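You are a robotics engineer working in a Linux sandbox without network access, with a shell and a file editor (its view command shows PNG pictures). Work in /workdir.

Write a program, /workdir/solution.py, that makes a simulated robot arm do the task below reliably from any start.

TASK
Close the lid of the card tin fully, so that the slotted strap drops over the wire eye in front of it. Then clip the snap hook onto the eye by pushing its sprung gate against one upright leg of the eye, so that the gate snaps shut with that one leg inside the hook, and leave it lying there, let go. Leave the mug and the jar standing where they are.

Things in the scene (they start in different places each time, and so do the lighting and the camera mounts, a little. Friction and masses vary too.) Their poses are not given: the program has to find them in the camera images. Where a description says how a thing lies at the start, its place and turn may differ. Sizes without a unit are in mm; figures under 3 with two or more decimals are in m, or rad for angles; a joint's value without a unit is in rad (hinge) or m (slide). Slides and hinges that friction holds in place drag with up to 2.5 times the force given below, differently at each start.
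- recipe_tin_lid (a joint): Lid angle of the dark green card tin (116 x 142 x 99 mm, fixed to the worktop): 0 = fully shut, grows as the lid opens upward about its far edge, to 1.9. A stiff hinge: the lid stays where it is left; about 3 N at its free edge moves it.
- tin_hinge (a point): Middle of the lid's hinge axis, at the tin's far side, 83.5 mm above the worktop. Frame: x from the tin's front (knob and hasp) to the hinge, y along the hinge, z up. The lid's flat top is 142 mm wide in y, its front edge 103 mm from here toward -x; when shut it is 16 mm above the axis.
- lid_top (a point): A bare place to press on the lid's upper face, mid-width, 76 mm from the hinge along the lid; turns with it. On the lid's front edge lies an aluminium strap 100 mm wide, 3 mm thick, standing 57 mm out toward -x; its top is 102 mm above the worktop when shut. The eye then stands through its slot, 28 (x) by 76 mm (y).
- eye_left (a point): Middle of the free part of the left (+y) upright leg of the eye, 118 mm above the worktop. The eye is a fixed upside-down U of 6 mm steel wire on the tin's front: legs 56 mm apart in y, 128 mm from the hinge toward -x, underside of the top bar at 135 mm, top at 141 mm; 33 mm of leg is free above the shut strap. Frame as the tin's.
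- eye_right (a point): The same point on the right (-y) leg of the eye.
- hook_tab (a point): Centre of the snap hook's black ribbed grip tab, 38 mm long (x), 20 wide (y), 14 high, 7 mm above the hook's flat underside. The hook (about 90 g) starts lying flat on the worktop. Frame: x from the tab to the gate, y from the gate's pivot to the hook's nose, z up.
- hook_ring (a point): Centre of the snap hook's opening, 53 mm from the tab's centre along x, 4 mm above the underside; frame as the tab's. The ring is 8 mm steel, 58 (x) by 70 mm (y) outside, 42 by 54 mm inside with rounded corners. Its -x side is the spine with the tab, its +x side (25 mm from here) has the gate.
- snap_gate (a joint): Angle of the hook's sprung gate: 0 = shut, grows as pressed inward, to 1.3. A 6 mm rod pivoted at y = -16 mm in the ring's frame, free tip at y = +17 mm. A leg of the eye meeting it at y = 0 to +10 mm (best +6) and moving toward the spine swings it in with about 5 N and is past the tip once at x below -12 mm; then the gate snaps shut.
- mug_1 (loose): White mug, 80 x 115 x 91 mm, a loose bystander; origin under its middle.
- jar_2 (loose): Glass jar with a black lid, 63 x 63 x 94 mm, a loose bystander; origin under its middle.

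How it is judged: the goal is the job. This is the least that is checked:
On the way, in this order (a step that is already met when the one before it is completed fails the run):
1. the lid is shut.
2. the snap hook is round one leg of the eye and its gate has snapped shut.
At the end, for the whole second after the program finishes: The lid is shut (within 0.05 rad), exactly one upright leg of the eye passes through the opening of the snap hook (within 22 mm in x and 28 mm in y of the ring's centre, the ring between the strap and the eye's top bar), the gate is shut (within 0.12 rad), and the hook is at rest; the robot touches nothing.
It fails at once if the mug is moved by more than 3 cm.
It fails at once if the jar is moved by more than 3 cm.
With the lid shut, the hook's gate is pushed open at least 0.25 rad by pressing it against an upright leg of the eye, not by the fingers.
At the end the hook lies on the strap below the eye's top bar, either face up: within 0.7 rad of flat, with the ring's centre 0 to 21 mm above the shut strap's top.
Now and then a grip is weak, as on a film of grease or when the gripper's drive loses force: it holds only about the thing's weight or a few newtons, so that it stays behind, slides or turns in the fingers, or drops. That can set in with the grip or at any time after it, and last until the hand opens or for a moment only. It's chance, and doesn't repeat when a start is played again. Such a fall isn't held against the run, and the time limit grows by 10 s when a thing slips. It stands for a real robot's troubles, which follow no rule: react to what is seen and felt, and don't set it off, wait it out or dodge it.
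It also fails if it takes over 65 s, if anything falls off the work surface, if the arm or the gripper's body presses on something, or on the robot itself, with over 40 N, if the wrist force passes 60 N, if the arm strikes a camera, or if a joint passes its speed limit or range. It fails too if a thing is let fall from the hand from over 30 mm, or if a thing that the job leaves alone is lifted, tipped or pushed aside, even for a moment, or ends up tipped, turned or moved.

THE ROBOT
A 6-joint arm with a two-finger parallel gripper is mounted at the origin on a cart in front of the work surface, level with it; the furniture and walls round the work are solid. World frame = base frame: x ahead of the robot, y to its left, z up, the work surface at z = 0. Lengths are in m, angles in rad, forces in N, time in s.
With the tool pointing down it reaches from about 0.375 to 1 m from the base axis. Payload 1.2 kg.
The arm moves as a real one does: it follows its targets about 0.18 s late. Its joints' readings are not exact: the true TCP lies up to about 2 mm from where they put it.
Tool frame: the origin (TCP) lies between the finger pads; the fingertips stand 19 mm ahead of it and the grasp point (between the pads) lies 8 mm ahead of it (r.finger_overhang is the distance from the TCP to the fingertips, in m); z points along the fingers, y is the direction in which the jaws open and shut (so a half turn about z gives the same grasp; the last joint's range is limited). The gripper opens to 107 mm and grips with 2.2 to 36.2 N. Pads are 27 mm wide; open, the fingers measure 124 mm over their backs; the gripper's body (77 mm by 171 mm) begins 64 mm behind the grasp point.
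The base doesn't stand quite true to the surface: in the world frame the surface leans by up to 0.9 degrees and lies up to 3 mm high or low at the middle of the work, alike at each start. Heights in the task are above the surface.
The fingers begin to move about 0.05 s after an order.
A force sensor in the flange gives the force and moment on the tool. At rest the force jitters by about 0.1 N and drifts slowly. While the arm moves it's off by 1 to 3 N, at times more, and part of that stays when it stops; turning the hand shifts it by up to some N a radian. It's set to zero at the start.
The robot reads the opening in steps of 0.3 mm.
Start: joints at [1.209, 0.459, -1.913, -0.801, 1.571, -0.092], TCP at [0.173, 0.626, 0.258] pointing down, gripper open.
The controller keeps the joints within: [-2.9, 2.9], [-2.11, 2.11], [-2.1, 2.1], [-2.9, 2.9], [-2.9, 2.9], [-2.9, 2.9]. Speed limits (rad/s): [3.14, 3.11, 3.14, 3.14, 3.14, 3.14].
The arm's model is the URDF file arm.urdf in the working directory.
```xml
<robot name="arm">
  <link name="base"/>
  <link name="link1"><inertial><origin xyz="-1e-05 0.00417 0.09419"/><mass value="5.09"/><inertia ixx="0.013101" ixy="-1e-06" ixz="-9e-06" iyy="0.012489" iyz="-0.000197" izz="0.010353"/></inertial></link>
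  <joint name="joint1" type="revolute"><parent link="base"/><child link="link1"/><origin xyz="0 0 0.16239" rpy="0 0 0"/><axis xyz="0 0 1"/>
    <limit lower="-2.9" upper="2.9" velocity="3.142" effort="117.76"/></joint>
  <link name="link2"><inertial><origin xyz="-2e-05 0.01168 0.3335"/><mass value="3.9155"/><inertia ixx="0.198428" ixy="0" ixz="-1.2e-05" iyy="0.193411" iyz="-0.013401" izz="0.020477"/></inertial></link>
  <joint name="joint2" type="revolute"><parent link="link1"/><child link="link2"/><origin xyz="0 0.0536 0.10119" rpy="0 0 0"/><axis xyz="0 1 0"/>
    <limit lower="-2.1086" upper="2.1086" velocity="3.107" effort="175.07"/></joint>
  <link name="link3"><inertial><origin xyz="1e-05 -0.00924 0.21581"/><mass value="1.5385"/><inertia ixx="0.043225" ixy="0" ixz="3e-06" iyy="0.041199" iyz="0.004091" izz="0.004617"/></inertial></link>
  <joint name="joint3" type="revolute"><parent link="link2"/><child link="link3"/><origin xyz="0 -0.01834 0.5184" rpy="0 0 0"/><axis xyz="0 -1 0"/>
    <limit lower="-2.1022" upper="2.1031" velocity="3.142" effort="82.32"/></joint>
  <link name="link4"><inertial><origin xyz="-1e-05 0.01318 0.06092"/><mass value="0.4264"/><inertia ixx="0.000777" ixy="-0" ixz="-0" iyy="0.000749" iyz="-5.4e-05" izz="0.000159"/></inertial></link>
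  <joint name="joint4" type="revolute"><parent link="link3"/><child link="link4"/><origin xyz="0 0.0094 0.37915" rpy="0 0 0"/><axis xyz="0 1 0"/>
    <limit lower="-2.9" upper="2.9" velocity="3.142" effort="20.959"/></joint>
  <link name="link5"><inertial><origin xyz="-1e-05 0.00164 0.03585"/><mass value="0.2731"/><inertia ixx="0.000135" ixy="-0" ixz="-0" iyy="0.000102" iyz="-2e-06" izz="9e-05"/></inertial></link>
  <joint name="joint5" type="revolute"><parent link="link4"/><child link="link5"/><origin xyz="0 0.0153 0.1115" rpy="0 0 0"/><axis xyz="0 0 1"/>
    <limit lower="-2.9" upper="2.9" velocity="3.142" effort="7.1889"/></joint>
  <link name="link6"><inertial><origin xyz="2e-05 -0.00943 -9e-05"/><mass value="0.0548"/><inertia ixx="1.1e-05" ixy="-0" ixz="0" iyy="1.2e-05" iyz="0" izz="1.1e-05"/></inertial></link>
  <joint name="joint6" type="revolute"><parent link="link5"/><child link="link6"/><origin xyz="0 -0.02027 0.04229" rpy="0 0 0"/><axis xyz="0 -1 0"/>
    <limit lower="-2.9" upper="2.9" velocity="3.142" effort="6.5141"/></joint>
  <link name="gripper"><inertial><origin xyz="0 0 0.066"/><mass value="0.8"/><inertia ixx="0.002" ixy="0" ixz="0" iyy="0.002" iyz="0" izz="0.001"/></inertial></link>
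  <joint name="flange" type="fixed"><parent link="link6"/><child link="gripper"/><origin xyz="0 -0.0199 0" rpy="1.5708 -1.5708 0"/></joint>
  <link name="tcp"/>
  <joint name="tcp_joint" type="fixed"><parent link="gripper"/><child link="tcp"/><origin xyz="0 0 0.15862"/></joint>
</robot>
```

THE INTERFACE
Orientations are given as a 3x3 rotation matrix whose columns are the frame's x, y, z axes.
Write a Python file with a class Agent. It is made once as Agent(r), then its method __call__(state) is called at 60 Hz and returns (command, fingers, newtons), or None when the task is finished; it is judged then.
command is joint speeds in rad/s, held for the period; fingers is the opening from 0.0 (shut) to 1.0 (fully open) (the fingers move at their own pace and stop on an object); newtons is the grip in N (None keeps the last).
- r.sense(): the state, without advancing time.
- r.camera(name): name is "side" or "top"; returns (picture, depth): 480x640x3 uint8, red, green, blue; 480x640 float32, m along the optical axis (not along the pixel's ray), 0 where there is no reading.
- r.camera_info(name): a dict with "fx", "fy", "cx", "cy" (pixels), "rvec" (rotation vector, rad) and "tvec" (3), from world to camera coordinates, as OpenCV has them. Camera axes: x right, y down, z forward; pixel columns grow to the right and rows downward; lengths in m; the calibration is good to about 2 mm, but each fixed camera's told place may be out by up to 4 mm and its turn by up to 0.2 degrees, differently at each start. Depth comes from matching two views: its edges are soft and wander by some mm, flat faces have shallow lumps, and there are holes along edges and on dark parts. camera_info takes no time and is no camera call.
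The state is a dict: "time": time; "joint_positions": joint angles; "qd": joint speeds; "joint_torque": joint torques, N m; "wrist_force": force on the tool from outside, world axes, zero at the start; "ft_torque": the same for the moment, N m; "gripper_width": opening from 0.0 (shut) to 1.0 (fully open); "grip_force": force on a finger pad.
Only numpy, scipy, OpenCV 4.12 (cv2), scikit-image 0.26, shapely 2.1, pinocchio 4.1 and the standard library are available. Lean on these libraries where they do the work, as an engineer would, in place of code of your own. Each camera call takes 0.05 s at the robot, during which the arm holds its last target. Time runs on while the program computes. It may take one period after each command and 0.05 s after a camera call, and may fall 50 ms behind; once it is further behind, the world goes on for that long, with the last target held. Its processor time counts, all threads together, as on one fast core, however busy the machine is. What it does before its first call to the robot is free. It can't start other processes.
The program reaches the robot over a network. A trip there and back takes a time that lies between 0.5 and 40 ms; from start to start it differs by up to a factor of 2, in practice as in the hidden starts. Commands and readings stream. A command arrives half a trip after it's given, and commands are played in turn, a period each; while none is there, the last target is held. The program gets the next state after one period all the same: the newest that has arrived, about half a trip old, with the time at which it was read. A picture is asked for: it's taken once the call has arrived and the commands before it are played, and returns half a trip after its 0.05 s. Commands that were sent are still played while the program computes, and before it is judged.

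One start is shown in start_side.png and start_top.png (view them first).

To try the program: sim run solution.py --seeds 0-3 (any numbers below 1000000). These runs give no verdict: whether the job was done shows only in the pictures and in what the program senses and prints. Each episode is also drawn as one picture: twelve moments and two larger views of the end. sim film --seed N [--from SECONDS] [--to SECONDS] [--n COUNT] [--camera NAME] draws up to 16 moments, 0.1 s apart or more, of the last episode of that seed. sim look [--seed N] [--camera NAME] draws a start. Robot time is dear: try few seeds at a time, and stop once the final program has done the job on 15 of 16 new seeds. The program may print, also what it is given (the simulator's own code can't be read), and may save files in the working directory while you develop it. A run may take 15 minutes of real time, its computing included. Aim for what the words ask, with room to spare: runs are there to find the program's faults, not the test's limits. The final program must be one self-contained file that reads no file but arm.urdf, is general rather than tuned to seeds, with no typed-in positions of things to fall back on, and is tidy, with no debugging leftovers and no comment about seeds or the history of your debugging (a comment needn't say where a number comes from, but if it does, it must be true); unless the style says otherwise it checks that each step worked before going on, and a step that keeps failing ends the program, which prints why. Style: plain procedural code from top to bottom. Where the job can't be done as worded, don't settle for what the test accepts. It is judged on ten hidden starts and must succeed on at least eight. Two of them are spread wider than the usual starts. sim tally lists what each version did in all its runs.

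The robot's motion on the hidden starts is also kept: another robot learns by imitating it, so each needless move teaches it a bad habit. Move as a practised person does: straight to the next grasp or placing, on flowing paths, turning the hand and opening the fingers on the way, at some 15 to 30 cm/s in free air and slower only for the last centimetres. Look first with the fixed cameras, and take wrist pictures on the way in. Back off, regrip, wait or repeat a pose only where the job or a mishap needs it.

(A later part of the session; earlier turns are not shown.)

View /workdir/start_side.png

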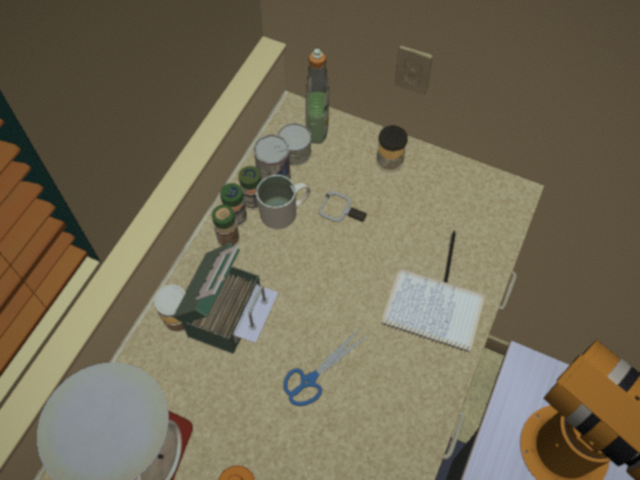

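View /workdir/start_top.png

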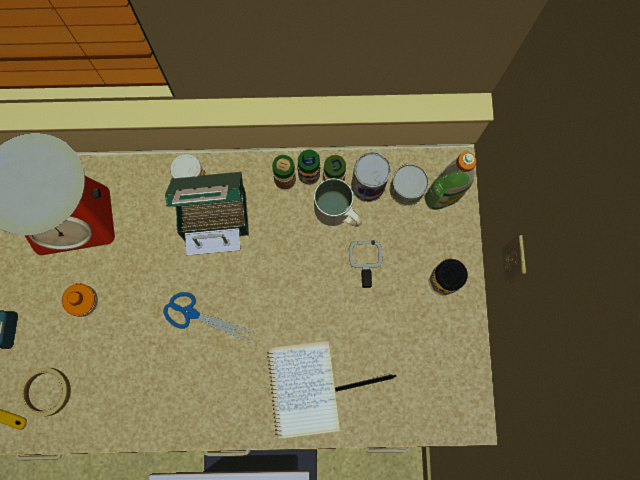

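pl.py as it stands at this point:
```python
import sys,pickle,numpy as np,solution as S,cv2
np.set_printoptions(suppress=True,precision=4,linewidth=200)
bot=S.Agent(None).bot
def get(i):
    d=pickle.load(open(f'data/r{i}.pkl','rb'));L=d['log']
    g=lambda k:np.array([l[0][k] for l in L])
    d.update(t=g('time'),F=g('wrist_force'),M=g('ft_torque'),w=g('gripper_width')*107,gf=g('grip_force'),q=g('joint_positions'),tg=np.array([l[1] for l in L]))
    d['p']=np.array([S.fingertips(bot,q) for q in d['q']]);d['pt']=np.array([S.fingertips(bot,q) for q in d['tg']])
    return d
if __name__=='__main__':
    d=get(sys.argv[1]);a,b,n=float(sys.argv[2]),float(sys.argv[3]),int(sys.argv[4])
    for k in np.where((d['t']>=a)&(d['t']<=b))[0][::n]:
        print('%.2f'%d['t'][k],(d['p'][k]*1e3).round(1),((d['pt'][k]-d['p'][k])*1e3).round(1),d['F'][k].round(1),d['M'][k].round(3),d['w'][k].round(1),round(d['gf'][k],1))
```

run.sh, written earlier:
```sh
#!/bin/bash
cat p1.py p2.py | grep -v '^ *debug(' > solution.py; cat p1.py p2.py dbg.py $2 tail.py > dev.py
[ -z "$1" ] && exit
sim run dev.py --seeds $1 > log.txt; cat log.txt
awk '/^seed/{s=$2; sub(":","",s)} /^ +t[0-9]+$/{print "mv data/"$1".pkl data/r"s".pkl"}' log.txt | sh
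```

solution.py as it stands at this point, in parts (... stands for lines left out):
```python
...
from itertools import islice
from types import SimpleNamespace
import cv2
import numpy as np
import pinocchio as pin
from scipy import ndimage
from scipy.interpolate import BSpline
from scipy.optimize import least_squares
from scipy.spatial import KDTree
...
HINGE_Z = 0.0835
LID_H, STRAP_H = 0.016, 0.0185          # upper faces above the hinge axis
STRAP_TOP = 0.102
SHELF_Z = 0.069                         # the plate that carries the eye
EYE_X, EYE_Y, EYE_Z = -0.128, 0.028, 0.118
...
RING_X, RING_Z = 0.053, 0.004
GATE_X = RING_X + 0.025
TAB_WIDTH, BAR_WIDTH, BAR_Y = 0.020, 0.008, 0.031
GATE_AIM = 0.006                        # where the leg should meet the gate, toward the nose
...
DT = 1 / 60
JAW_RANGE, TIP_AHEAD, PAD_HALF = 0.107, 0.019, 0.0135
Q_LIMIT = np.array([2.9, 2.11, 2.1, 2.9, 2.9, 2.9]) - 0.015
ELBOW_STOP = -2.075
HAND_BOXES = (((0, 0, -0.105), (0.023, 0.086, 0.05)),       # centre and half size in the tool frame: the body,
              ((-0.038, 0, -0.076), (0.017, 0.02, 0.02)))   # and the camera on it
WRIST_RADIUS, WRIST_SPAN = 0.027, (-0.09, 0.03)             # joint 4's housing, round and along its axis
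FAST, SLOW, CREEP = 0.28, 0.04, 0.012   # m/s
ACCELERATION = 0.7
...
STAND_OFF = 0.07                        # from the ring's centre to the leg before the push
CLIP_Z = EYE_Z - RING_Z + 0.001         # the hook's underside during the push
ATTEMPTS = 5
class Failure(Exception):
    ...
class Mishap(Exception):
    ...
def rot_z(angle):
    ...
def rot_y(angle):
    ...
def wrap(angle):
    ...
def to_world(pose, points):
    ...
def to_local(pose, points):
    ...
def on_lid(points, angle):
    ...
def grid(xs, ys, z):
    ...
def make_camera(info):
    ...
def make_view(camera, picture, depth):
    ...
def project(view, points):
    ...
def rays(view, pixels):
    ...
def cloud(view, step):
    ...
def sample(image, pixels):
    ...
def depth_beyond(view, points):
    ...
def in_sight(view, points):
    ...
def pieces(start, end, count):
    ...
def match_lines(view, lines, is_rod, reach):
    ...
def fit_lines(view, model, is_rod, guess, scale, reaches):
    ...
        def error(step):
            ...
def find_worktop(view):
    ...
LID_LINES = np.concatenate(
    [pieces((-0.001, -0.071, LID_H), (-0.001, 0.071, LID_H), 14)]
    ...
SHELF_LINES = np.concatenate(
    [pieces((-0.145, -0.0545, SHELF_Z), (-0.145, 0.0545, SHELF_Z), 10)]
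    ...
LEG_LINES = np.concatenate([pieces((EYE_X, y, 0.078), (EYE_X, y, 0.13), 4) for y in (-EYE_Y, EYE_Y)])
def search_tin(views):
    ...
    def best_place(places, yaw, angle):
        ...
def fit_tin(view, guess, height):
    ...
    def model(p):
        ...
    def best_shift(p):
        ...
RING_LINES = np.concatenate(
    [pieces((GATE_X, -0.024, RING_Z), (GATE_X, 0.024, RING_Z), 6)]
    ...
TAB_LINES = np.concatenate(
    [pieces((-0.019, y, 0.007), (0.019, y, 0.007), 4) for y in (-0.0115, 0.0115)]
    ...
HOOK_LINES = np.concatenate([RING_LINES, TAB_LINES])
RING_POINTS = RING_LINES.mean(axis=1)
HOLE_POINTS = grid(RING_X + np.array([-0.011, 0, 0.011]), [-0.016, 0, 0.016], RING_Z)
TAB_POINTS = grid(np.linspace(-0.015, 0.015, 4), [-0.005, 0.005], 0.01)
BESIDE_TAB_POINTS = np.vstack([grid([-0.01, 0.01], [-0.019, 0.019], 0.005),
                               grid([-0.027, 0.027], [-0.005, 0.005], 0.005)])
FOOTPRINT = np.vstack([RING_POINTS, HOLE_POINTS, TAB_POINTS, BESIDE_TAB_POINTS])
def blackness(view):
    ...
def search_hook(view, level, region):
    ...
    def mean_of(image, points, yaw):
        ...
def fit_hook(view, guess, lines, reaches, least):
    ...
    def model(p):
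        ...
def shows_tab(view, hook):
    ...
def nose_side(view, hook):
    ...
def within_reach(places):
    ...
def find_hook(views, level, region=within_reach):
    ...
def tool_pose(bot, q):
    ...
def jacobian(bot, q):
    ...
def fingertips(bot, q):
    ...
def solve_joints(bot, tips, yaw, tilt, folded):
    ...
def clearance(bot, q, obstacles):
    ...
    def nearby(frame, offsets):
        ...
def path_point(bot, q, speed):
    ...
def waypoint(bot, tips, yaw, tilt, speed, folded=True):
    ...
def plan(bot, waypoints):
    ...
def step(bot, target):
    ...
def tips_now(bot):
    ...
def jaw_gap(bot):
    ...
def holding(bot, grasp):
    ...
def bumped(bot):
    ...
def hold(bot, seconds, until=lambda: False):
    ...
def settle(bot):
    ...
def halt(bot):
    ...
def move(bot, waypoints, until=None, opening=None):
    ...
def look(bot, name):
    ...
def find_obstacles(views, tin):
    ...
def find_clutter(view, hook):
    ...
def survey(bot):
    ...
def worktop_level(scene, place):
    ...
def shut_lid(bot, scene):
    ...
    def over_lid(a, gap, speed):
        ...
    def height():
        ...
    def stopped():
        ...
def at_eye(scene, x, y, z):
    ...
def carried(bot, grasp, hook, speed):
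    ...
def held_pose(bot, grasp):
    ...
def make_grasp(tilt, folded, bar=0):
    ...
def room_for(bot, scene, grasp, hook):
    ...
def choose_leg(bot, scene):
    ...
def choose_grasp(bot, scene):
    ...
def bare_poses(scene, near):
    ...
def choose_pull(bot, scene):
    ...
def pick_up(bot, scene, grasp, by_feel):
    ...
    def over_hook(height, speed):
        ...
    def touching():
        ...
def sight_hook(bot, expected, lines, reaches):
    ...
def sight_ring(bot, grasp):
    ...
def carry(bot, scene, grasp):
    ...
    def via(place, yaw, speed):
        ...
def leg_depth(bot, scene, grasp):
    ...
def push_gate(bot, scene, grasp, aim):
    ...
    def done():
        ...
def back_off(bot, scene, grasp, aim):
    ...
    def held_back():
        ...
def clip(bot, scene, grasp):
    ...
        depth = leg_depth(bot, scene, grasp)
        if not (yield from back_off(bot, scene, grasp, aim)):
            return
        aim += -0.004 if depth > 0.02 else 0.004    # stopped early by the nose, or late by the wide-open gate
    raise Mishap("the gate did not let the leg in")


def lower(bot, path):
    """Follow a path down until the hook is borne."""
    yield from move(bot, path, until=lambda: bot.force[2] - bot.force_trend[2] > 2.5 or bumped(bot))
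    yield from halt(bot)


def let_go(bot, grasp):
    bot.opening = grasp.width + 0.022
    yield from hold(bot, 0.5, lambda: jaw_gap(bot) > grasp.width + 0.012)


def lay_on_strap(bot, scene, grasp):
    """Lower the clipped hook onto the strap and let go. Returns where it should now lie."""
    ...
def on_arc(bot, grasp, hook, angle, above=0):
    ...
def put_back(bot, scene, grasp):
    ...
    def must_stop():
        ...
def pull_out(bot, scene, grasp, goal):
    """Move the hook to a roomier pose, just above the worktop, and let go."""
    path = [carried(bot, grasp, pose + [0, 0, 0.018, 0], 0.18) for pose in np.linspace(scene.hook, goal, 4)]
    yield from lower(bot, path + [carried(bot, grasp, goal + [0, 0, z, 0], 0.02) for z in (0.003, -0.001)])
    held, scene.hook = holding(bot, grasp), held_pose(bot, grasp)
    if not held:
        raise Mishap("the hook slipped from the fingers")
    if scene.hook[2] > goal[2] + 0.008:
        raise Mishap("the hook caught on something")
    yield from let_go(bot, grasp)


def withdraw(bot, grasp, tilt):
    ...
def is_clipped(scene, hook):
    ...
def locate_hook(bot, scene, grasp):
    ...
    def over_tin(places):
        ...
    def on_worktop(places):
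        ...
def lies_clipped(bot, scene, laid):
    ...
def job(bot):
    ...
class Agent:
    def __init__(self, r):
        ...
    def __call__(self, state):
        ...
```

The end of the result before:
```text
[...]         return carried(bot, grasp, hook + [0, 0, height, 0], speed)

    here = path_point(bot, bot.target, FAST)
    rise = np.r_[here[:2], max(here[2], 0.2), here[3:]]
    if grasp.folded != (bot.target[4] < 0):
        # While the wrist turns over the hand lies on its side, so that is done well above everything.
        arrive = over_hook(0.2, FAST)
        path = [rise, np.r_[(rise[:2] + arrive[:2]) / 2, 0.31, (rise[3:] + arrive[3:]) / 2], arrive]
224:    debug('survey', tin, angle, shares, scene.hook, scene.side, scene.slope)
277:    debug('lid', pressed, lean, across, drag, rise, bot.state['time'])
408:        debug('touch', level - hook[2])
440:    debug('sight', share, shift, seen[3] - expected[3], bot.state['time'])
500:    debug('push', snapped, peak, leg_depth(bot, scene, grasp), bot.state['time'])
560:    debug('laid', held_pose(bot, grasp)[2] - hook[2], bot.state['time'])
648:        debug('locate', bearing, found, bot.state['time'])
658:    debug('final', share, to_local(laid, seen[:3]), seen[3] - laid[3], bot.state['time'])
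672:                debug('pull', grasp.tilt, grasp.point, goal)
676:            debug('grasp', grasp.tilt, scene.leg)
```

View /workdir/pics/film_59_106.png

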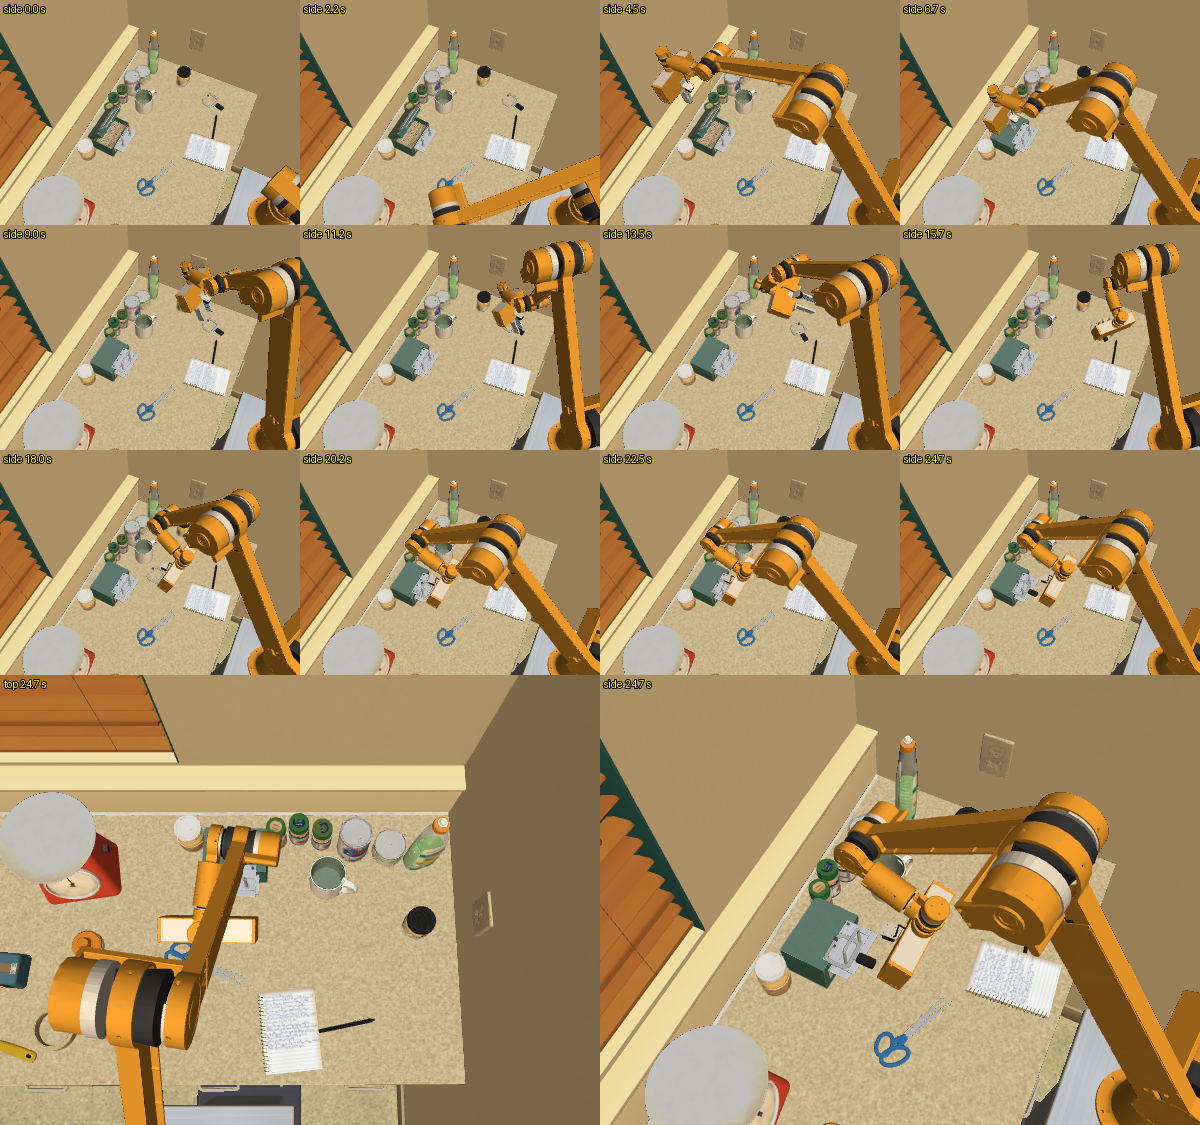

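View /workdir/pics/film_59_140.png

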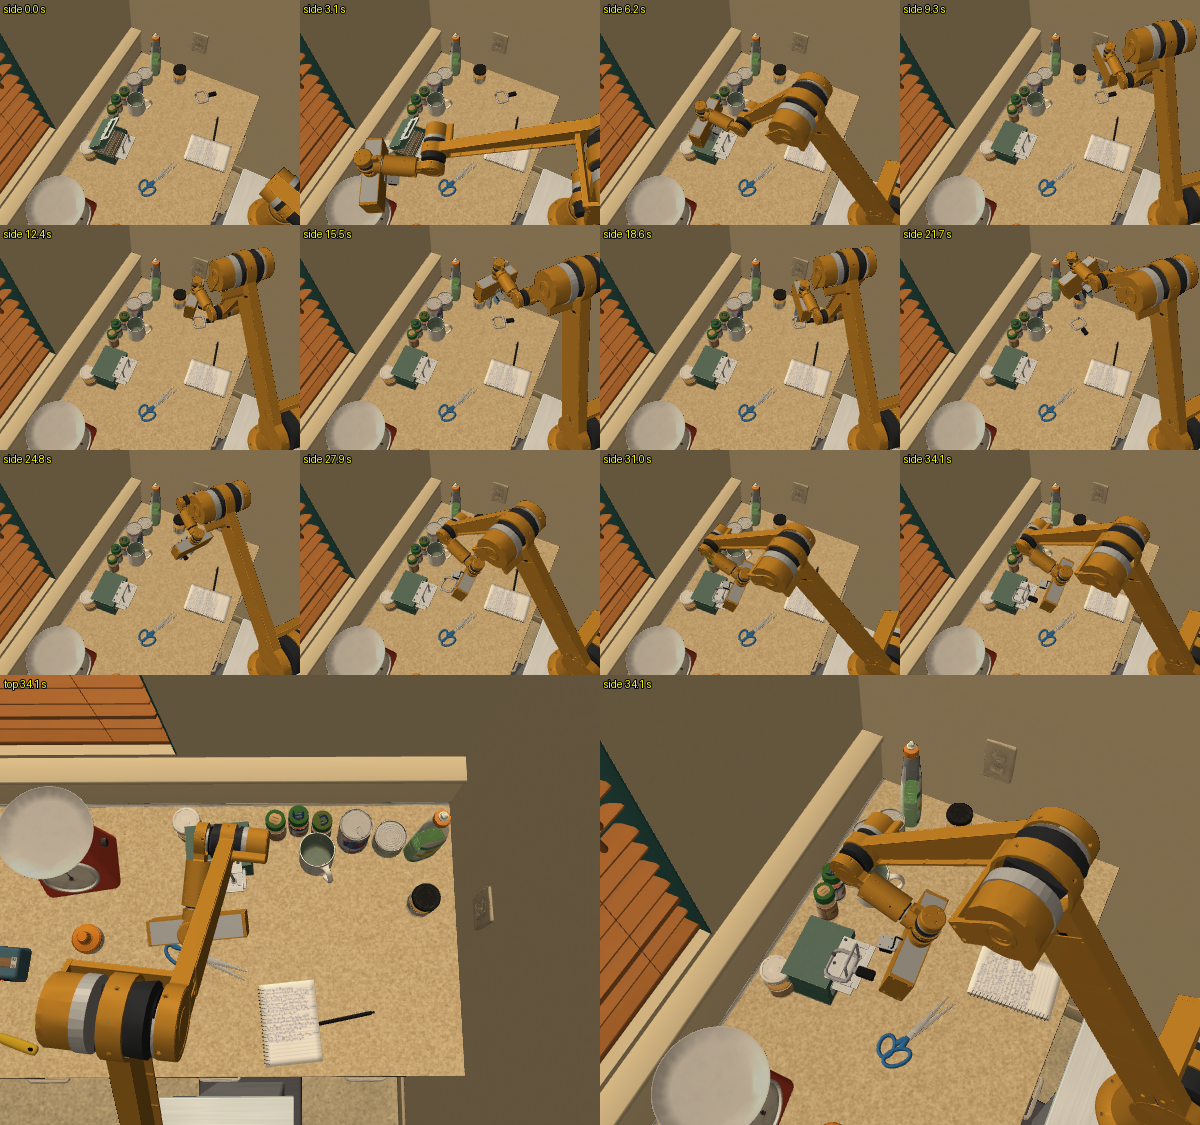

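```bash
cd /workdir && python3 pl.py 140 10.0 13.5 5; echo; python3 pl.py 140 16.5 20 5; echo;  python3 pl.py 132 8.8 12 5; echo; python3 pl.py 132 15.2 18.5 5; sim tally | tail -30
```

```text
10.00 [ 459.7 -431.    21.8] [ 0.1  0.3 -6.1] [0.3 2.4 0.5] [-0.02   0.007 -0.053] 35.9 0.0
10.08 [ 459.8 -431.    19.2] [-0.1  0.3 -5.6] [-0.   2.6  0.2] [-0.025  0.002 -0.056] 35.9 0.0
10.17 [ 459.9 -431.    16.9] [-0.1  0.3 -5.1] [-0.2  2.2  0.4] [-0.025 -0.009 -0.048] 35.9 0.0
10.25 [ 460.  -431.    14.9] [-0.2  0.3 -4.7] [-0.   2.5  0. ] [-0.014 -0.002 -0.054] 35.9 0.0
10.33 [ 460.  -431.    12.9] [-0.2  0.3 -4.3] [0.1 2.7 0.1] [-0.023  0.013 -0.059] 35.9 0.0
10.42 [ 460.  -431.    11.2] [-0.3  0.3 -4. ] [0.4 2.3 0.3] [-0.017 -0.002 -0.041] 35.9 0.0
10.50 [ 460.  -431.     9.5] [-0.2  0.3 -3.8] [0.1 2.4 0.1] [-0.025  0.01  -0.058] 35.9 0.0
10.58 [ 460. -431.    8.] [-0.2  0.3 -3.5] [0.4 2.5 0.5] [-0.022 -0.001 -0.048] 35.9 0.0
10.67 [ 460.  -431.     6.5] [-0.2  0.3 -3.4] [0.3 2.6 0.3] [-0.026  0.009 -0.046] 35.9 0.0
10.75 [ 460.  -431.     5.2] [-0.2  0.3 -3.2] [0.2 2.6 0.3] [-0.016  0.002 -0.045] 35.9 0.0
10.83 [ 460.  -431.     3.9] [-0.2  0.3 -3.1] [0.4 2.3 0.3] [-0.016  0.    -0.05 ] 35.9 0.0
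10.92 [ 460.1 -431.1    3. ] [-0.  0.  0.] [-8.8 11.5 18.4] [ 1.436  1.538 -0.087] 35.9 9.2
11.00 [ 460.1 -431.     3. ] [-0.1  0.1  0.4] [-7.9 10.7 17.1] [ 1.303  1.47  -0.111] 35.9 8.4
11.08 [ 460.1 -431.1    3.1] [-0.3  0.3  1.1] [-5.7  7.8 10.7] [ 0.86   1.052 -0.112] 35.9 5.1
11.17 [ 460.  -431.     3.1] [-0.3  0.3  1.1] [-1.5  3.3  3.4] [ 0.113  0.309 -0.089] 35.9 1.5
11.25 [ 460.1 -430.9    3.3] [-0.3  0.2  0.9] [0.1 2.3 0.1] [-0.023 -0.008 -0.064] 32.6 0.0
11.33 [ 460.  -430.8    3.4] [-0.2  0.1  0.8] [0.4 2.4 0.1] [-0.016  0.001 -0.057] 18.1 0.0
11.42 [ 460.1 -430.8    3.7] [-0.3  0.1  0.5] [-0.3  2.4 -0.1] [-0.028  0.038 -0.049] 7.2 29.8
11.50 [ 460.1 -430.8    3.9] [-0.3  0.1  0.6] [ 0.1  2.5 -0.8] [-0.014 -0.008 -0.044] 7.2 29.8
11.58 [ 460.1 -430.9    4.1] [-0.1  0.2  3.1] [ 0.2  2.3 -0.6] [ 0.015 -0.008 -0.056] 7.2 30.1
11.67 [ 460.1 -430.9    4.6] [1.6 1.  9.2] [-0.1  2.8 -1.1] [-0.008 -0.013 -0.061] 7.2 30.1
11.75 [ 460.2 -430.8    6.6] [ 6.7  3.1 13.1] [ 0.3  2.3 -1.4] [-0.037 -0.003 -0.053] 7.2 30.1
11.83 [ 461.5 -429.8   11.4] [12.   5.  10.4] [-0.2  2.4 -1.2] [-0.009  0.024 -0.049] 7.2 30.1
11.92 [ 465.7 -428.5   17.4] [14.4  6.5  4.6] [ 0.1  2.5 -1. ] [-0.017  0.013 -0.072] 7.2 30.1
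12.00 [ 471.8 -426.6   21.5] [14.4  7.7  0.4] [ 0.3  2.2 -0.6] [-0.024 -0.018 -0.061] 2.1 0.0
12.08 [ 478.1 -423.8   22.7] [13.8  8.1 -1. ] [0.4 3.2 0.1] [-0.031 -0.021 -0.078] 0.5 0.0
12.17 [ 484.2 -420.7   23.4] [12.7  8.3 -1.7] [1.  3.4 0.6] [-0.009 -0.011 -0.095] 0.5 0.0
12.25 [ 490.  -417.6   23.7] [11.5  8.7 -2.1] [ 2.1  3.9 -0.1] [-0.042 -0.005 -0.123] 0.5 0.0
12.33 [ 495.3 -414.2   23.6] [10.2  9.2 -2.2] [2.1 3.9 0.4] [-0.014 -0.023 -0.133] 0.5 0.0
12.42 [ 500.  -410.7   23.5] [ 9.1  9.8 -2.1] [ 2.3  4.2 -0.3] [-0.019 -0.021 -0.131] 0.5 0.0
12.50 [ 504.2 -407.    23.4] [ 8.  10.6 -2.1] [2.4 4.4 0.5] [-0.043  0.001 -0.155] 0.5 0.0
12.58 [ 508.  -403.    23.3] [ 6.9 11.4 -2.1] [ 2.5  4.2 -0.1] [-0.037 -0.004 -0.157] 0.5 0.0
12.67 [ 511.4 -398.7   23.2] [ 5.9 12.2 -2.4] [ 3.3  4.7 -0.3] [-0.027 -0.016 -0.173] 0.5 0.0
12.75 [ 514.5 -394.2   23.2] [ 4.9 12.5 -4.1] [4.1 4.3 0.1] [-0.037 -0.018 -0.189] 0.5 0.0
12.83 [ 517.2 -389.3   22.9] [ 3.5 10.6 -9. ] [3.9 4.7 0.8] [-0.03   0.02  -0.199] 0.5 0.0
12.92 [ 519.6 -384.8   21.6] [  1.3   6.5 -13.4] [4.8 5.7 0.5] [-0.013 -0.01  -0.226] 0.5 0.0
13.00 [ 521.2 -381.7   17.9] [ -0.4   3.4 -12.9] [4.9 4.5 0.1] [-0.016  0.005 -0.222] 0.5 0.0
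13.08 [ 521.6 -380.    12.7] [-0.8  1.6 -9.8] [ 5.5  5.3 -0.3] [-0.027  0.001 -0.238] 0.5 0.0
13.17 [ 521.4 -379.1    8.1] [-0.5  0.8 -6.1] [5.5 5.3 0.3] [-0.028  0.014 -0.248] 0.5 0.0
13.25 [ 521.  -378.7    4.9] [ 0.1 -0.1  1.1] [ 5.3  4.6 -0.2] [-0.024  0.011 -0.216] 0.5 0.0
13.33 [ 520.8 -378.5    3.5] [ 0.4 -0.3  2.6] [ 5.2  5.2 -0.6] [-0.024  0.023 -0.235] 2.1 0.0
13.42 [ 521.  -378.7    4.3] [ 0.2 -0.1  1.7] [5.3 4.8 0. ] [-0.033  0.003 -0.211] 15.0 0.0
13.50 [ 521.3 -378.9    5.5] [-0.1  0.1  0.9] [5.2 5.1 0.3] [-0.043  0.011 -0.234] 27.2 0.0

16.50 [ 467.9 -424.5  110.1] [ -0.7   0.  -34.2] [ 0.4  3.4 -0.1] [-0.03   0.009 -0.085] 30.3 0.0
16.58 [ 467.6 -424.9   95.3] [ -0.4   0.4 -30.4] [ 0.5  2.9 -0.3] [-0.014 -0.004 -0.058] 34.9 0.0
16.67 [ 467.5 -425.    82.2] [ -0.3   0.5 -27. ] [ 0.5  2.7 -0.1] [-0.01  -0.012 -0.066] 35.7 0.0
16.75 [ 467.5 -425.    70.6] [ -0.3   0.5 -23.8] [ 0.5  3.4 -0.1] [-0.017 -0.008 -0.072] 35.9 0.0
16.83 [ 467.5 -425.1   60.3] [ -0.3   0.5 -20.7] [0.4 2.8 0.1] [-0.039  0.    -0.075] 35.9 0.0
16.92 [ 467.5 -425.    51.2] [ -0.3   0.5 -17.6] [ 1.1  2.5 -0.5] [-0.027 -0.007 -0.078] 35.9 0.0
17.00 [ 467.4 -424.9   43.3] [ -0.3   0.4 -14.4] [ 0.9  2.8 -0.6] [-0.015 -0.014 -0.076] 35.9 0.0
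17.08 [ 467.3 -424.8   36.7] [ -0.2   0.3 -11.6] [0.4 2.7 0. ] [-0.016  0.003 -0.076] 35.9 0.0
17.17 [ 467.2 -424.7   31.4] [-0.1  0.2 -9.4] [ 0.4  2.7 -0. ] [-0.023  0.01  -0.077] 35.9 0.0
17.25 [ 467.1 -424.6   27.2] [ 0.1  0.1 -7.8] [ 0.8  2.5 -0.1] [-0.006 -0.004 -0.067] 35.9 0.0
17.33 [ 467.1 -424.6   23.8] [ 0.1  0.1 -6.8] [0.4 2.7 0.6] [-0.019  0.016 -0.064] 35.9 0.0
17.42 [ 467.2 -424.7   20.9] [-0.   0.2 -6.1] [0.8 3.4 0.2] [-0.009  0.004 -0.078] 35.9 0.0
17.50 [ 467.3 -424.8   18.4] [-0.1  0.3 -5.6] [0.5 2.7 0.3] [-0.024  0.004 -0.065] 35.9 0.0
17.58 [ 467.3 -424.8   16.1] [-0.2  0.3 -5.1] [1.1 3.  0. ] [-0.024  0.014 -0.072] 35.9 0.0
17.67 [ 467.3 -424.8   14. ] [-0.2  0.3 -4.7] [ 0.6  3.5 -0.1] [-0.017 -0.003 -0.074] 35.9 0.0
17.75 [ 467.3 -424.8   12.1] [-0.2  0.3 -4.3] [0.6 2.9 0.3] [-0.016  0.004 -0.065] 35.9 0.0
17.83 [ 467.3 -424.9   10.3] [-0.2  0.4 -4. ] [ 0.8  3.  -0.1] [-0.011  0.004 -0.069] 35.9 0.0
17.92 [ 467.3 -424.9    8.6] [-0.2  0.4 -3.8] [0.5 3.1 0.1] [-0.012  0.014 -0.066] 35.9 0.0
18.00 [ 467.3 -424.9    7.1] [-0.2  0.4 -3.6] [ 0.5  2.5 -0.2] [-0.013 -0.023 -0.073] 35.9 0.0
18.08 [ 467.3 -424.8    5.6] [-0.2  0.3 -3.4] [ 0.7  2.6 -0.1] [-0.017 -0.006 -0.051] 35.9 0.0
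18.17 [ 467.3 -424.8    4.3] [-0.2  0.3 -3.2] [0.7 2.9 0.2] [-0.023 -0.003 -0.058] 35.9 0.0
18.25 [ 467.4 -424.9    3.1] [-0.1  0.2 -1.5] [-2.9  6.8  9. ] [ 0.563  0.6   -0.118] 35.9 4.7
18.33 [ 467.4 -424.9    3. ] [-0.1  0.1  0.3] [-7.2 11.3 16.5] [ 1.321  1.384 -0.12 ] 35.9 8.3
18.42 [ 467.4 -424.9    3. ] [-0.2  0.4  1. ] [-5.6 10.  12. ] [ 1.038  1.089 -0.12 ] 35.9 5.8
18.50 [ 467.4 -424.9    3.1] [-0.2  0.4  1.1] [-1.3  4.7  4.3] [ 0.239  0.304 -0.094] 35.9 1.9
18.58 [ 467.4 -424.9    3.2] [-0.2  0.4  1. ] [0.7 2.9 0. ] [-0.017 -0.003 -0.082] 32.6 0.0
18.67 [ 467.3 -424.8    3.3] [-0.1  0.3  0.8] [0.4 3.  0.2] [-0.024 -0.001 -0.072] 18.1 0.0
18.75 [ 467.3 -424.7    3.6] [-0.2  0.2  0.6] [ 0.4  3.2 -0.3] [-0.003 -0.008 -0.076] 7.2 29.7
18.83 [ 467.3 -424.8    3.8] [-0.2  0.3  0.7] [ 0.3  3.2 -1. ] [-0.011 -0.02  -0.076] 7.2 29.7
18.92 [ 467.4 -424.8    4. ] [-0.1  0.4  3.1] [ 0.5  3.2 -0.8] [-0.032 -0.033 -0.074] 7.2 29.7
19.00 [ 467.3 -424.8    4.5] [1.6 1.  9.3] [ 0.6  3.2 -1.2] [-0.033 -0.041 -0.062] 7.2 29.7
19.08 [ 467.4 -424.6    6.5] [ 6.3  2.8 13.5] [ 0.8  3.2 -1.8] [-0.051 -0.038 -0.071] 7.2 29.7
19.17 [ 468.6 -423.7   11.4] [11.3  4.6 10.4] [ 0.   3.3 -1.3] [-0.043 -0.015 -0.066] 7.2 29.7
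19.25 [ 472.6 -422.4   17.4] [13.5  6.1  4.4] [ 0.6  2.7 -0.8] [-0.052 -0.009 -0.078] 7.2 29.7
19.33 [ 478.3 -420.6   21.3] [13.5  7.2  0.5] [0.5 3.3 0.1] [-0.052 -0.018 -0.091] 7.2 29.7
19.42 [ 484.1 -417.8   22.5] [12.8  7.7 -0.8] [ 1.6  4.1 -0.8] [-0.046 -0.047 -0.105] 7.2 29.7
19.50 [ 489.7 -414.9   23.1] [11.8  8.  -1.5] [ 2.2  3.4 -1. ] [-0.049 -0.03  -0.115] 7.2 29.7
19.58 [ 495.1 -411.8   23.4] [10.5  8.6 -1.9] [ 2.   3.8 -1.1] [-0.06  -0.02  -0.111] 7.2 29.7
19.67 [ 499.9 -408.5   23.3] [ 9.4  9.2 -1.9] [ 2.   4.8 -1.4] [-0.051 -0.018 -0.146] 7.2 29.7
19.75 [ 504.2 -404.9   23.2] [ 8.3 10.  -1.9] [ 2.6  4.6 -0.9] [-0.063 -0.014 -0.139] 7.2 29.7
19.83 [ 508.  -401.1   23.1] [ 7.2 10.9 -1.9] [ 2.8  5.2 -1.1] [-0.072 -0.005 -0.167] 7.2 29.7
19.92 [ 511.4 -396.9   23. ] [ 6.3 11.6 -2.2] [ 3.4  5.2 -0.8] [-0.062 -0.006 -0.176] 7.2 29.7
20.00 [ 514.5 -392.5   22.9] [ 5.2 11.9 -4.5] [ 3.6  5.1 -0.9] [-0.076 -0.002 -0.198] 7.2 29.7

8.81 [ 498.5 -358.6   55.8] [ -0.6   0.5 -27.7] [-0.9 -1.  -0.9] [ 0.194 -0.231 -0.011] 48.1 0.0
8.89 [ 498.3 -358.5   43.5] [ -0.4   0.5 -21.5] [-0.5 -1.4 -0.1] [ 0.209 -0.221 -0.009] 48.1 0.0
8.97 [ 498.  -358.4   33.4] [ -0.1   0.3 -15.8] [-0.1 -1.8 -0.2] [ 0.209 -0.224  0.007] 48.1 0.0
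9.06 [ 497.7 -358.2   25.8] [  0.2   0.1 -11.3] [-0.7 -1.2 -0.6] [ 0.22  -0.219 -0.011] 48.1 0.0
9.14 [ 497.8 -358.2   20.5] [ 0.1  0.2 -8.5] [ 0.1 -1.2 -0.5] [ 0.199 -0.218 -0.019] 48.1 0.0
9.22 [ 498.  -358.4   16.9] [-0.2  0.3 -6.7] [ 0.1 -1.2 -0.4] [ 0.201 -0.214  0.   ] 48.1 0.0
9.31 [ 498.1 -358.5   14.1] [-0.3  0.4 -5.4] [ 0.3 -1.4 -0.4] [ 0.2   -0.206  0.   ] 48.1 0.0
9.39 [ 498.2 -358.5   11.9] [-0.3  0.4 -3.9] [-0.2 -1.6 -0.4] [ 0.211 -0.219 -0.006] 48.1 0.0
9.47 [ 498.2 -358.5   10.1] [-0.3  0.4 -2.2] [-0.6 -1.2 -0.4] [ 0.196 -0.209  0.001] 48.1 0.0
9.56 [ 498.1 -358.4    9. ] [-0.2  0.4 -1.1] [ 0.1 -1.4 -0.4] [ 0.2   -0.217 -0.008] 48.1 0.0
9.64 [ 498.1 -358.4    8.5] [-0.2  0.4 -0.6] [ 0.1 -1.4 -0. ] [ 0.209 -0.224  0.   ] 46.5 0.0
9.72 [ 498.1 -358.5    8.4] [-0.3  0.4 -0.5] [-0.2 -1.4 -0.1] [ 0.19  -0.211 -0.009] 33.4 0.0
9.81 [ 498.2 -358.5    8.3] [-0.3  0.4 -0.5] [-0.4 -1.2 -0.2] [ 0.224 -0.234  0.006] 19.9 30.0
9.89 [ 498.2 -358.5    8.3] [-0.3  0.4 -0.3] [-0.6 -0.9  0.8] [ 0.213 -0.128 -0.032] 19.9 30.0
9.97 [ 498.2 -358.5    8.3] [-0.3  0.5  1.6] [-0.8 -1.1  0.8] [ 0.182 -0.081 -0.024] 19.9 30.0
10.06 [ 498.2 -358.5    8.3] [-0.6  1.1  7.6] [-0.4 -1.7 -0. ] [ 0.152 -0.209  0.015] 19.9 3.2
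10.14 [ 497.6 -357.9    8.9] [-0.9  2.8 13.9] [ 0.2 -1.5 -1.1] [ 0.196 -0.255  0.001] 19.9 2.4
10.22 [ 496.9 -356.4   12.5] [-1.6  4.6 12.9] [-0.4 -1.6 -1.2] [ 0.237 -0.224  0.   ] 19.9 2.4
10.31 [ 496.8 -354.5   18.4] [-2.9  6.2  7.4] [-0.3 -1.7 -0.5] [ 0.186 -0.227  0.01 ] 19.7 2.4
10.39 [ 496.7 -352.4   23.2] [-4.3  7.6  2.5] [-0.5 -1.7  0.4] [ 0.16  -0.228  0.001] 5.2 0.0
10.47 [ 495.6 -349.3   25.1] [-4.8  8.3  0.6] [-0.1 -1.6 -0.3] [ 0.149 -0.244  0.011] 1.0 0.0
10.56 [ 494.2 -345.8   25.5] [-5.   8.6  0.2] [-0.4 -1.5 -0.4] [ 0.105 -0.27   0.006] 0.5 0.0
10.64 [ 492.5 -342.1   25.4] [-5.1  8.8  0.2] [ 0.5 -2.2 -0.1] [ 0.082 -0.284  0.015] 0.5 0.0
10.72 [ 490.9 -338.3   25.3] [-5.2  9.   0.3] [-0.3 -1.9 -0.9] [ 0.054 -0.296  0.016] 0.5 0.0
10.81 [ 489.1 -334.5   25.3] [-5.3  9.3  0.3] [ 0.1 -2.7  0.3] [ 0.012 -0.298  0.026] 0.5 0.0
10.89 [ 487.3 -330.5   25.3] [-5.5  9.6  0.2] [-0.5 -3.  -0.1] [-0.019 -0.297  0.046] 0.5 0.0
10.97 [ 485.4 -326.4   25.3] [-5.5  9.7 -0.9] [-0.8 -2.2 -0.2] [-0.055 -0.292  0.051] 0.5 0.0
11.06 [ 483.4 -322.2   25.1] [-4.7  8.3 -5.6] [-0.9 -2.4 -1.3] [-0.081 -0.306  0.046] 0.5 0.0
11.14 [ 481.7 -318.8   24.3] [ -3.3   5.3 -10.9] [-0.8 -1.3 -0.7] [-0.135 -0.259  0.035] 0.5 0.0
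11.22 [ 481.  -317.    21.9] [ -2.6   3.6 -12. ] [-0.8 -2.1  0.8] [-0.176 -0.255  0.05 ] 0.5 0.0
11.31 [ 480.1 -315.5   17.3] [-1.6  2.  -9.6] [-1.3 -2.3 -0.2] [-0.165 -0.257  0.047] 0.5 0.0
11.39 [ 479.6 -314.4   12.8] [-1.1  0.9 -6.1] [-1.5 -2.  -0.2] [-0.169 -0.264  0.057] 0.5 0.0
11.47 [ 479.2 -313.7    9.5] [ 0.1 -0.1  0.5] [-0.8 -2.2 -0.1] [-0.168 -0.263  0.047] 0.5 0.0
11.56 [ 479.  -313.5    7.8] [ 0.3 -0.3  2.2] [-1.2 -2.2 -0.5] [-0.2   -0.212  0.07 ] 0.8 0.1
11.64 [ 479.1 -313.6    8.2] [ 0.1 -0.2  1.8] [-0.9 -2.  -0. ] [-0.163 -0.274  0.039] 11.9 0.0
11.72 [ 479.2 -313.8    9. ] [ 0.1 -0.1  1. ] [-1.  -2.1 -0.5] [-0.164 -0.269  0.046] 28.4 0.0
11.81 [ 479.3 -313.9    9.7] [0.  0.1 0.7] [-0.8 -1.7 -0.7] [-0.172 -0.267  0.041] 39.6 0.0
11.89 [ 479.3 -314.     9.9] [-0.2  0.3  3.1] [-1.  -1.9 -0.6] [-0.162 -0.261  0.049] 41.6 0.0
11.97 [ 479.2 -314.    10.4] [-0.8  0.7  9.7] [-0.8 -1.7 -0.4] [-0.189 -0.277  0.048] 41.9 0.0

15.20 [ 497.4 -354.    72.6] [ -0.2   0.7 -23.1] [ 0.3 -1.1 -0.7] [ 0.194 -0.237  0.006] 47.8 0.0
15.28 [ 497.5 -354.    62.6] [ -0.3   0.7 -20.1] [ 0.2 -1.1 -0. ] [ 0.176 -0.227  0.   ] 48.1 0.0
15.37 [ 497.5 -353.9   53.8] [ -0.3   0.6 -17. ] [-0.5 -1.6 -0.3] [ 0.2   -0.217 -0.001] 48.1 0.0
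15.45 [ 497.5 -353.8   46.1] [ -0.3   0.4 -13.9] [ 0.  -1.2 -0. ] [ 0.195 -0.232 -0.013] 48.1 0.0
15.53 [ 497.5 -353.7   39.8] [ -0.3   0.3 -11.1] [-0.6 -1.2 -0.2] [ 0.183 -0.238  0.007] 48.1 0.0
15.62 [ 497.4 -353.6   34.7] [-0.2  0.2 -9.1] [-0.7 -1.7 -0.2] [ 0.175 -0.219 -0.012] 48.1 0.0
15.70 [ 497.3 -353.5   30.7] [-0.1  0.1 -7.7] [-0.3 -1.6 -0. ] [ 0.179 -0.213 -0.005] 48.1 0.0
15.78 [ 497.2 -353.4   27.3] [-0.   0.  -6.7] [-0.5 -1.5 -0.6] [ 0.176 -0.218 -0.   ] 48.1 0.0
15.87 [ 497.3 -353.4   24.4] [-0.1  0.  -6. ] [-0.2 -1.2 -0.1] [ 0.178 -0.22  -0.013] 48.1 0.0
15.95 [ 497.4 -353.5   22. ] [-0.2  0.1 -5.4] [-0.3 -1.2 -0.3] [ 0.184 -0.226 -0.006] 48.1 0.0
16.03 [ 497.4 -353.5   19.7] [-0.2  0.1 -5. ] [-0.2 -0.9  0.4] [ 0.176 -0.231 -0.003] 48.1 0.0
16.12 [ 497.5 -353.5   17.6] [-0.3  0.2 -4.6] [-0.3 -1.7 -0.1] [ 0.193 -0.224  0.006] 48.1 0.0
16.20 [ 497.5 -353.5   15.7] [-0.3  0.2 -4.2] [-0.5 -1.8 -0. ] [ 0.185 -0.225 -0.004] 48.1 0.0
16.28 [ 497.5 -353.5   14. ] [-0.3  0.2 -3.9] [-0.4 -1.9 -0.1] [ 0.184 -0.224 -0.004] 48.1 0.0
16.37 [ 497.5 -353.6   12.4] [-0.3  0.2 -3.7] [-0.3 -1.4 -0.1] [ 0.19  -0.224 -0.007] 48.1 0.0
16.45 [ 497.5 -353.6   10.8] [-0.3  0.2 -3.5] [-0.5 -1.4  0.1] [ 0.178 -0.222 -0.01 ] 48.1 0.0
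16.53 [ 497.5 -353.6    9.4] [-0.3  0.2 -3.3] [-0.3 -1.4 -0.1] [ 0.188 -0.22  -0.001] 48.1 0.0
16.62 [ 497.5 -353.6    8.1] [-0.3  0.2 -3.2] [-0.1 -1.7 -0.3] [ 0.191 -0.219 -0.   ] 48.1 0.0
16.70 [ 497.7 -353.8    7.3] [-0.1  0.1  0.2] [-4.7  4.2 11.8] [ 0.52   1.095 -0.509] 48.1 6.0
16.78 [ 497.7 -353.8    7.2] [-0.3  0.2  0.7] [-6.6  5.  13.9] [ 0.597  1.599 -0.677] 48.1 7.0
16.87 [ 497.7 -353.8    7.4] [-0.5  0.4  1.2] [-4.9  2.8  8.5] [ 0.49   1.023 -0.484] 48.1 4.3
16.95 [ 497.7 -353.7    7.6] [-0.5  0.3  0.9] [-2.2 -0.5  2.9] [ 0.182  0.309 -0.184] 48.1 1.6
17.03 [ 498.  -353.5    7.9] [-0.8  0.2  0.7] [-0.2 -2.2  0.3] [ 0.124 -0.254  0.016] 39.6 0.2
17.12 [ 497.8 -353.3    7.9] [-0.6 -0.   0.6] [-0.4 -1.5  0. ] [ 0.189 -0.218  0.002] 23.5 0.0
17.20 [ 497.8 -353.3    8.1] [-0.6 -0.1  0.5] [-0.2 -1.3 -0.9] [ 0.203 -0.266  0.   ] 19.9 29.8
17.28 [ 497.8 -353.3    8.2] [-0.6 -0.1  1.3] [-0.3 -1.3 -1.2] [ 0.223 -0.254 -0.011] 19.9 29.8
17.37 [ 497.7 -353.3    8.4] [-0.6  0.2  5.3] [-0.4 -1.6 -1.5] [ 0.22  -0.245  0.   ] 19.9 29.8
17.45 [ 497.3 -353.2    9.2] [-0.9  1.5 12. ] [ 0.  -1.5 -1.4] [ 0.228 -0.267 -0.007] 19.9 29.8
17.53 [ 496.4 -352.3   12. ] [-1.3  3.6 13.5] [-0.4 -1.5 -1.9] [ 0.23  -0.262  0.003] 19.9 29.8
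17.62 [ 495.6 -350.8   17.3] [-1.9  5.4  8.9] [ 0.4 -2.  -1.5] [ 0.218 -0.264  0.007] 19.9 29.8
17.70 [ 495.4 -349.    22.7] [-3.2  7.   3.5] [-1.  -2.1 -1.2] [ 0.182 -0.269  0.01 ] 19.9 29.8
17.78 [ 494.7 -346.5   25.6] [-4.1  7.9  0.5] [-0.6 -1.3 -1.8] [ 0.158 -0.292 -0.002] 19.9 29.8
17.87 [ 493.2 -343.3   26.4] [-4.3  8.3 -0.3] [-0.2 -2.2 -1.1] [ 0.126 -0.324  0.013] 19.9 29.8
17.95 [ 491.6 -339.9   26.3] [-4.4  8.6 -0.4] [-0.1 -2.3 -0.8] [ 0.095 -0.317  0.015] 19.9 29.8
18.03 [ 489.9 -336.3   26.2] [-4.5  8.8 -0.3] [-0.2 -1.8 -1.6] [ 0.066 -0.354  0.017] 19.9 29.8
18.12 [ 488.1 -332.6   26.1] [-4.7  9.1 -0.3] [-0.7 -1.5 -0.9] [ 0.008 -0.339  0.029] 19.9 29.8
18.20 [ 486.2 -328.8   26. ] [-4.8  9.4 -0.5] [-0.9 -1.7 -0.6] [-0.043 -0.353  0.036] 19.9 29.8
18.28 [ 484.3 -324.9   25.9] [-4.8  9.2 -2.2] [-0.2 -2.1 -1.4] [-0.069 -0.328  0.055] 19.9 29.8
18.37 [ 482.3 -321.1   25.6] [-3.7  7.4 -7.7] [-0.4 -2.4 -2.1] [-0.108 -0.317  0.035] 19.9 29.8
18.45 [ 480.8 -318.2   24.5] [ -2.4   4.7 -12.2] [-0.5 -2.1 -1. ] [-0.132 -0.271  0.049] 19.9 29.8
versions 1-1: 2 runs
version 2, cap.py: 10 runs, on seeds 2-11; peak wrist force 0 N, highest fall 0 mm, largest shift of a thing to be left alone 0 mm
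version 3, dev.py: 1 runs, on seeds 0; peak wrist force 55 N, highest fall 0 mm, largest shift of a thing to be left alone 0 mm
version 4, dev.py: 1 runs, on seeds 0; peak wrist force 24 N, highest fall 0 mm, largest shift of a thing to be left alone 0 mm
version 5, dev.py: 4 runs, on seeds 1-4; peak wrist force 62 N, highest fall 0 mm, largest shift of a thing to be left alone 0 mm
version 6, dev.py: 4 runs, on seeds 1-2,4-5; peak wrist force 31 N, highest fall 0 mm, largest shift of a thing to be left alone 0 mm
version 7, dev.py: 4 runs, on seeds 4,6-8; peak wrist force 42 N, highest fall 97 mm, largest shift of a thing to be left alone 0 mm
version 8, dev.py: 4 runs, on seeds 7,9-11; peak wrist force 33 N, highest fall 85 mm, largest shift of a thing to be left alone 0 mm
version 9, dev.py: 4 runs, on seeds 3,7,9,11; peak wrist force 26 N, highest fall 5 mm, largest shift of a thing to be left alone 0 mm
version 10, dev.py: 4 runs, on seeds 2-3,9,11; peak wrist force 31 N, highest fall 0 mm, largest shift of a thing to be left alone 0 mm
version 11, dev.py: 1 runs, on seeds 3; peak wrist force 27 N, highest fall 34 mm, largest shift of a thing to be left alone 0 mm
version 12, cap.py: 16 runs, on seeds 104,106,108,110-112,117,120-121,125,129,132,136,138,140,145; peak wrist force 0 N, highest fall 0 mm, largest shift of a thing to be left alone 0 mm
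version 13, dev.py: 4 runs, on seeds 106,112,132,140; peak wrist force 27 N, highest fall 2 mm, largest shift of a thing to be left alone 0 mm
The program as it stands hasn't run.
```

```bash
cd /workdir && python3 - <<'E'
s=open('p2.py').read()
s=s.replace('''def lower(bot, path):
    """Follow a path down until the hook is borne."""
    yield from move(bot, path, until=lambda: bot.force[2] - bot.force_trend[2] > 2.5 or bumped(bot))
    yield from halt(bot)
''','''def lower(bot, path):
    """Follow a path down until the hook is borne, or is no longer between the fingers."""
    def done():
        return bot.force[2] - bot.force_trend[2] > 2.5 or bumped(bot) or jaw_gap(bot) < BAR_WIDTH / 2

    yield from move(bot, path, until=done)
    yield from (settle if jaw_gap(bot) < BAR_WIDTH / 2 else halt)(bot)
''')
s=s.replace("    yield from (settle if jaw_gap(bot) < BAR_WIDTH / 2 else halt)(bot)\n","""    if jaw_gap(bot) < BAR_WIDTH / 2:
        yield from settle(bot)
        raise Mishap("the hook slipped from the fingers")
    yield from halt(bot)
""")
s=s.replace('"""Follow a path down until the hook is borne, or is no longer between the fingers."""','"""Follow a path down until the hook is borne."""')
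s=s.replace('''    held, scene.hook = holding(bot, grasp), held_pose(bot, grasp)
    if not held:
        raise Mishap("the hook slipped from the fingers")
''','''    scene.hook = held_pose(bot, grasp)
    if not holding(bot, grasp):
        raise Mishap("the hook slipped in the fingers")
''')
open('p2.py','w').write(s)
E
./run.sh; grep -n -A14 '^def lower' solution.py; python3 -m pyflakes solution.py; awk 'length>120' solution.py; wc -l solution.py
python3 - <<'E'
import re,ast
s=open('/workdir/solution.py').read()
t=ast.parse(s)
names=set()
for n in t.body:
    if isinstance(n,(ast.FunctionDef,ast.ClassDef)): names.add(n.name)
    elif isinstance(n,ast.Assign):
        for x in ast.walk(n.targets[0]):
            if isinstance(x,ast.Name): names.add(x.id)
    elif isinstance(n,(ast.Import,ast.ImportFrom)):
        for a in n.names: names.add(a.asname or a.name)
print([n for n in names if len(re.findall(r'\b'+n+r'\b',s))<2])
E
python3 pl.py 140 30.5 32 4
```

```text
916:def lower(bot, path):
917-    """Follow a path down until the hook is borne."""
918-    def done():
919-        return bot.force[2] - bot.force_trend[2] > 2.5 or bumped(bot) or jaw_gap(bot) < BAR_WIDTH / 2
920-
921-    yield from move(bot, path, until=done)
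922-    if jaw_gap(bot) < BAR_WIDTH / 2:
923-        yield from settle(bot)
924-        raise Mishap("the hook slipped from the fingers")
925-    yield from halt(bot)
926-
927-
928-def let_go(bot, grasp):
929-    bot.opening = grasp.width + 0.022
930-    yield from hold(bot, 0.5, lambda: jaw_gap(bot) > grasp.width + 0.012)
1094 solution.py
['Agent']
30.51 [575.8  14.7 117.9] [ 4.2 -0.5 -0. ] [ 7.  -3.8 -0.8] [ 0.009  0.338 -0.128] 19.9 30.0
30.57 [577.4  14.6 117.9] [ 4.  -0.4 -0. ] [ 6.4 -3.6 -0.7] [ 0.003  0.337 -0.126] 19.9 30.0
30.64 [578.9  14.4 117.9] [ 3.7 -0.2 -0. ] [ 6.5 -3.4 -0.9] [-0.006  0.341 -0.125] 19.9 30.0
30.71 [580.3  14.3 117.9] [ 3.5 -0.1 -0. ] [ 6.5 -3.7 -0.5] [-0.006  0.326 -0.124] 19.9 30.0
30.77 [581.7  14.3 117.9] [ 3.3 -0.  -0. ] [ 6.5 -3.5 -0.4] [-0.001  0.341 -0.128] 19.9 30.0
30.84 [583.   14.2 117.9] [ 3.1  0.1 -0. ] [ 6.6 -3.7 -0.7] [ 0.002  0.331 -0.112] 19.9 30.0
30.91 [584.2  14.2 117.9] [ 3.   0.1 -0. ] [ 6.7 -3.5 -0.7] [-0.01   0.337 -0.124] 19.9 30.0
30.98 [585.3  14.2 117.9] [-0.6 -0.  -0. ] [ 6.5 -3.2 -0.9] [-0.006  0.334 -0.117] 19.9 30.0
31.04 [586.3  14.3 117.8] [-1.5 -0.  -0.3] [ 7.1 -3.4 -1. ] [-0.003  0.292 -0.132] 19.9 30.0
31.11 [586.   14.3 117.6] [-1.1 -0.1 -1.6] [ 6.8 -3.5 -0.8] [ 0.003  0.322 -0.12 ] 19.9 30.0
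31.18 [585.5  14.3 117.2] [-0.5 -0.1 -3. ] [ 6.8 -3.3 -0.5] [-0.004  0.335 -0.134] 19.9 30.0
31.24 [585.4  14.4 116.7] [-0.3 -0.1 -4.5] [ 6.3 -3.5 -0.6] [ 0.007  0.352 -0.115] 19.9 30.0
31.31 [585.5  14.3 116. ] [-0.3 -0.1 -5.6] [ 6.9 -3.5 -0.3] [ 0.007  0.326 -0.113] 19.9 30.0
31.38 [585.7  14.3 114.7] [-0.4 -0.1 -5.9] [ 6.1 -3.6  2.7] [-0.019  0.031 -0.113] 19.9 30.0
31.44 [586.   14.3 113.3] [-0.1 -0.   0.7] [ 6.2 -3.6  5.6] [ 0.062 -0.304 -0.095] 19.9 30.0
31.51 [586.2  14.3 111.9] [-0.3  0.1  2. ] [ 6.9 -3.7  0.6] [ 0.01   0.167 -0.11 ] 20.2 3.2
31.57 [585.9  14.3 111.6] [-0.1  0.   2.3] [ 6.6 -3.5  0.7] [ 0.003  0.244 -0.114] 28.4 0.0
31.64 [585.8  14.3 111.9] [ 0.1 -0.   2.3] [ 6.8 -3.4  0.9] [ 0.001  0.22  -0.11 ] 38.3 0.0
31.71 [585.7  14.3 112.4] [ 0.1 -0.   3.1] [ 6.7 -3.3  0.6] [-0.002  0.233 -0.119] 41.1 0.0
31.77 [585.6  14.3 113. ] [-0.2 -0.   6.2] [ 6.8 -3.7  0.3] [ 0.017  0.248 -0.127] 41.9 0.0
31.84 [585.6  14.4 114. ] [-1.6 -0.1 12. ] [ 6.7 -3.4  0.1] [ 0.006  0.239 -0.124] 41.9 0.0
31.91 [585.4  14.4 116.2] [-5.2 -0.2 19.1] [ 7.  -3.7 -0.3] [ 0.012  0.243 -0.124] 41.9 0.0
31.98 [584.7  14.4 120.6] [-11.7  -0.4  25.3] [ 6.8 -3.6  0.5] [ 0.01   0.232 -0.127] 41.9 0.0
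```

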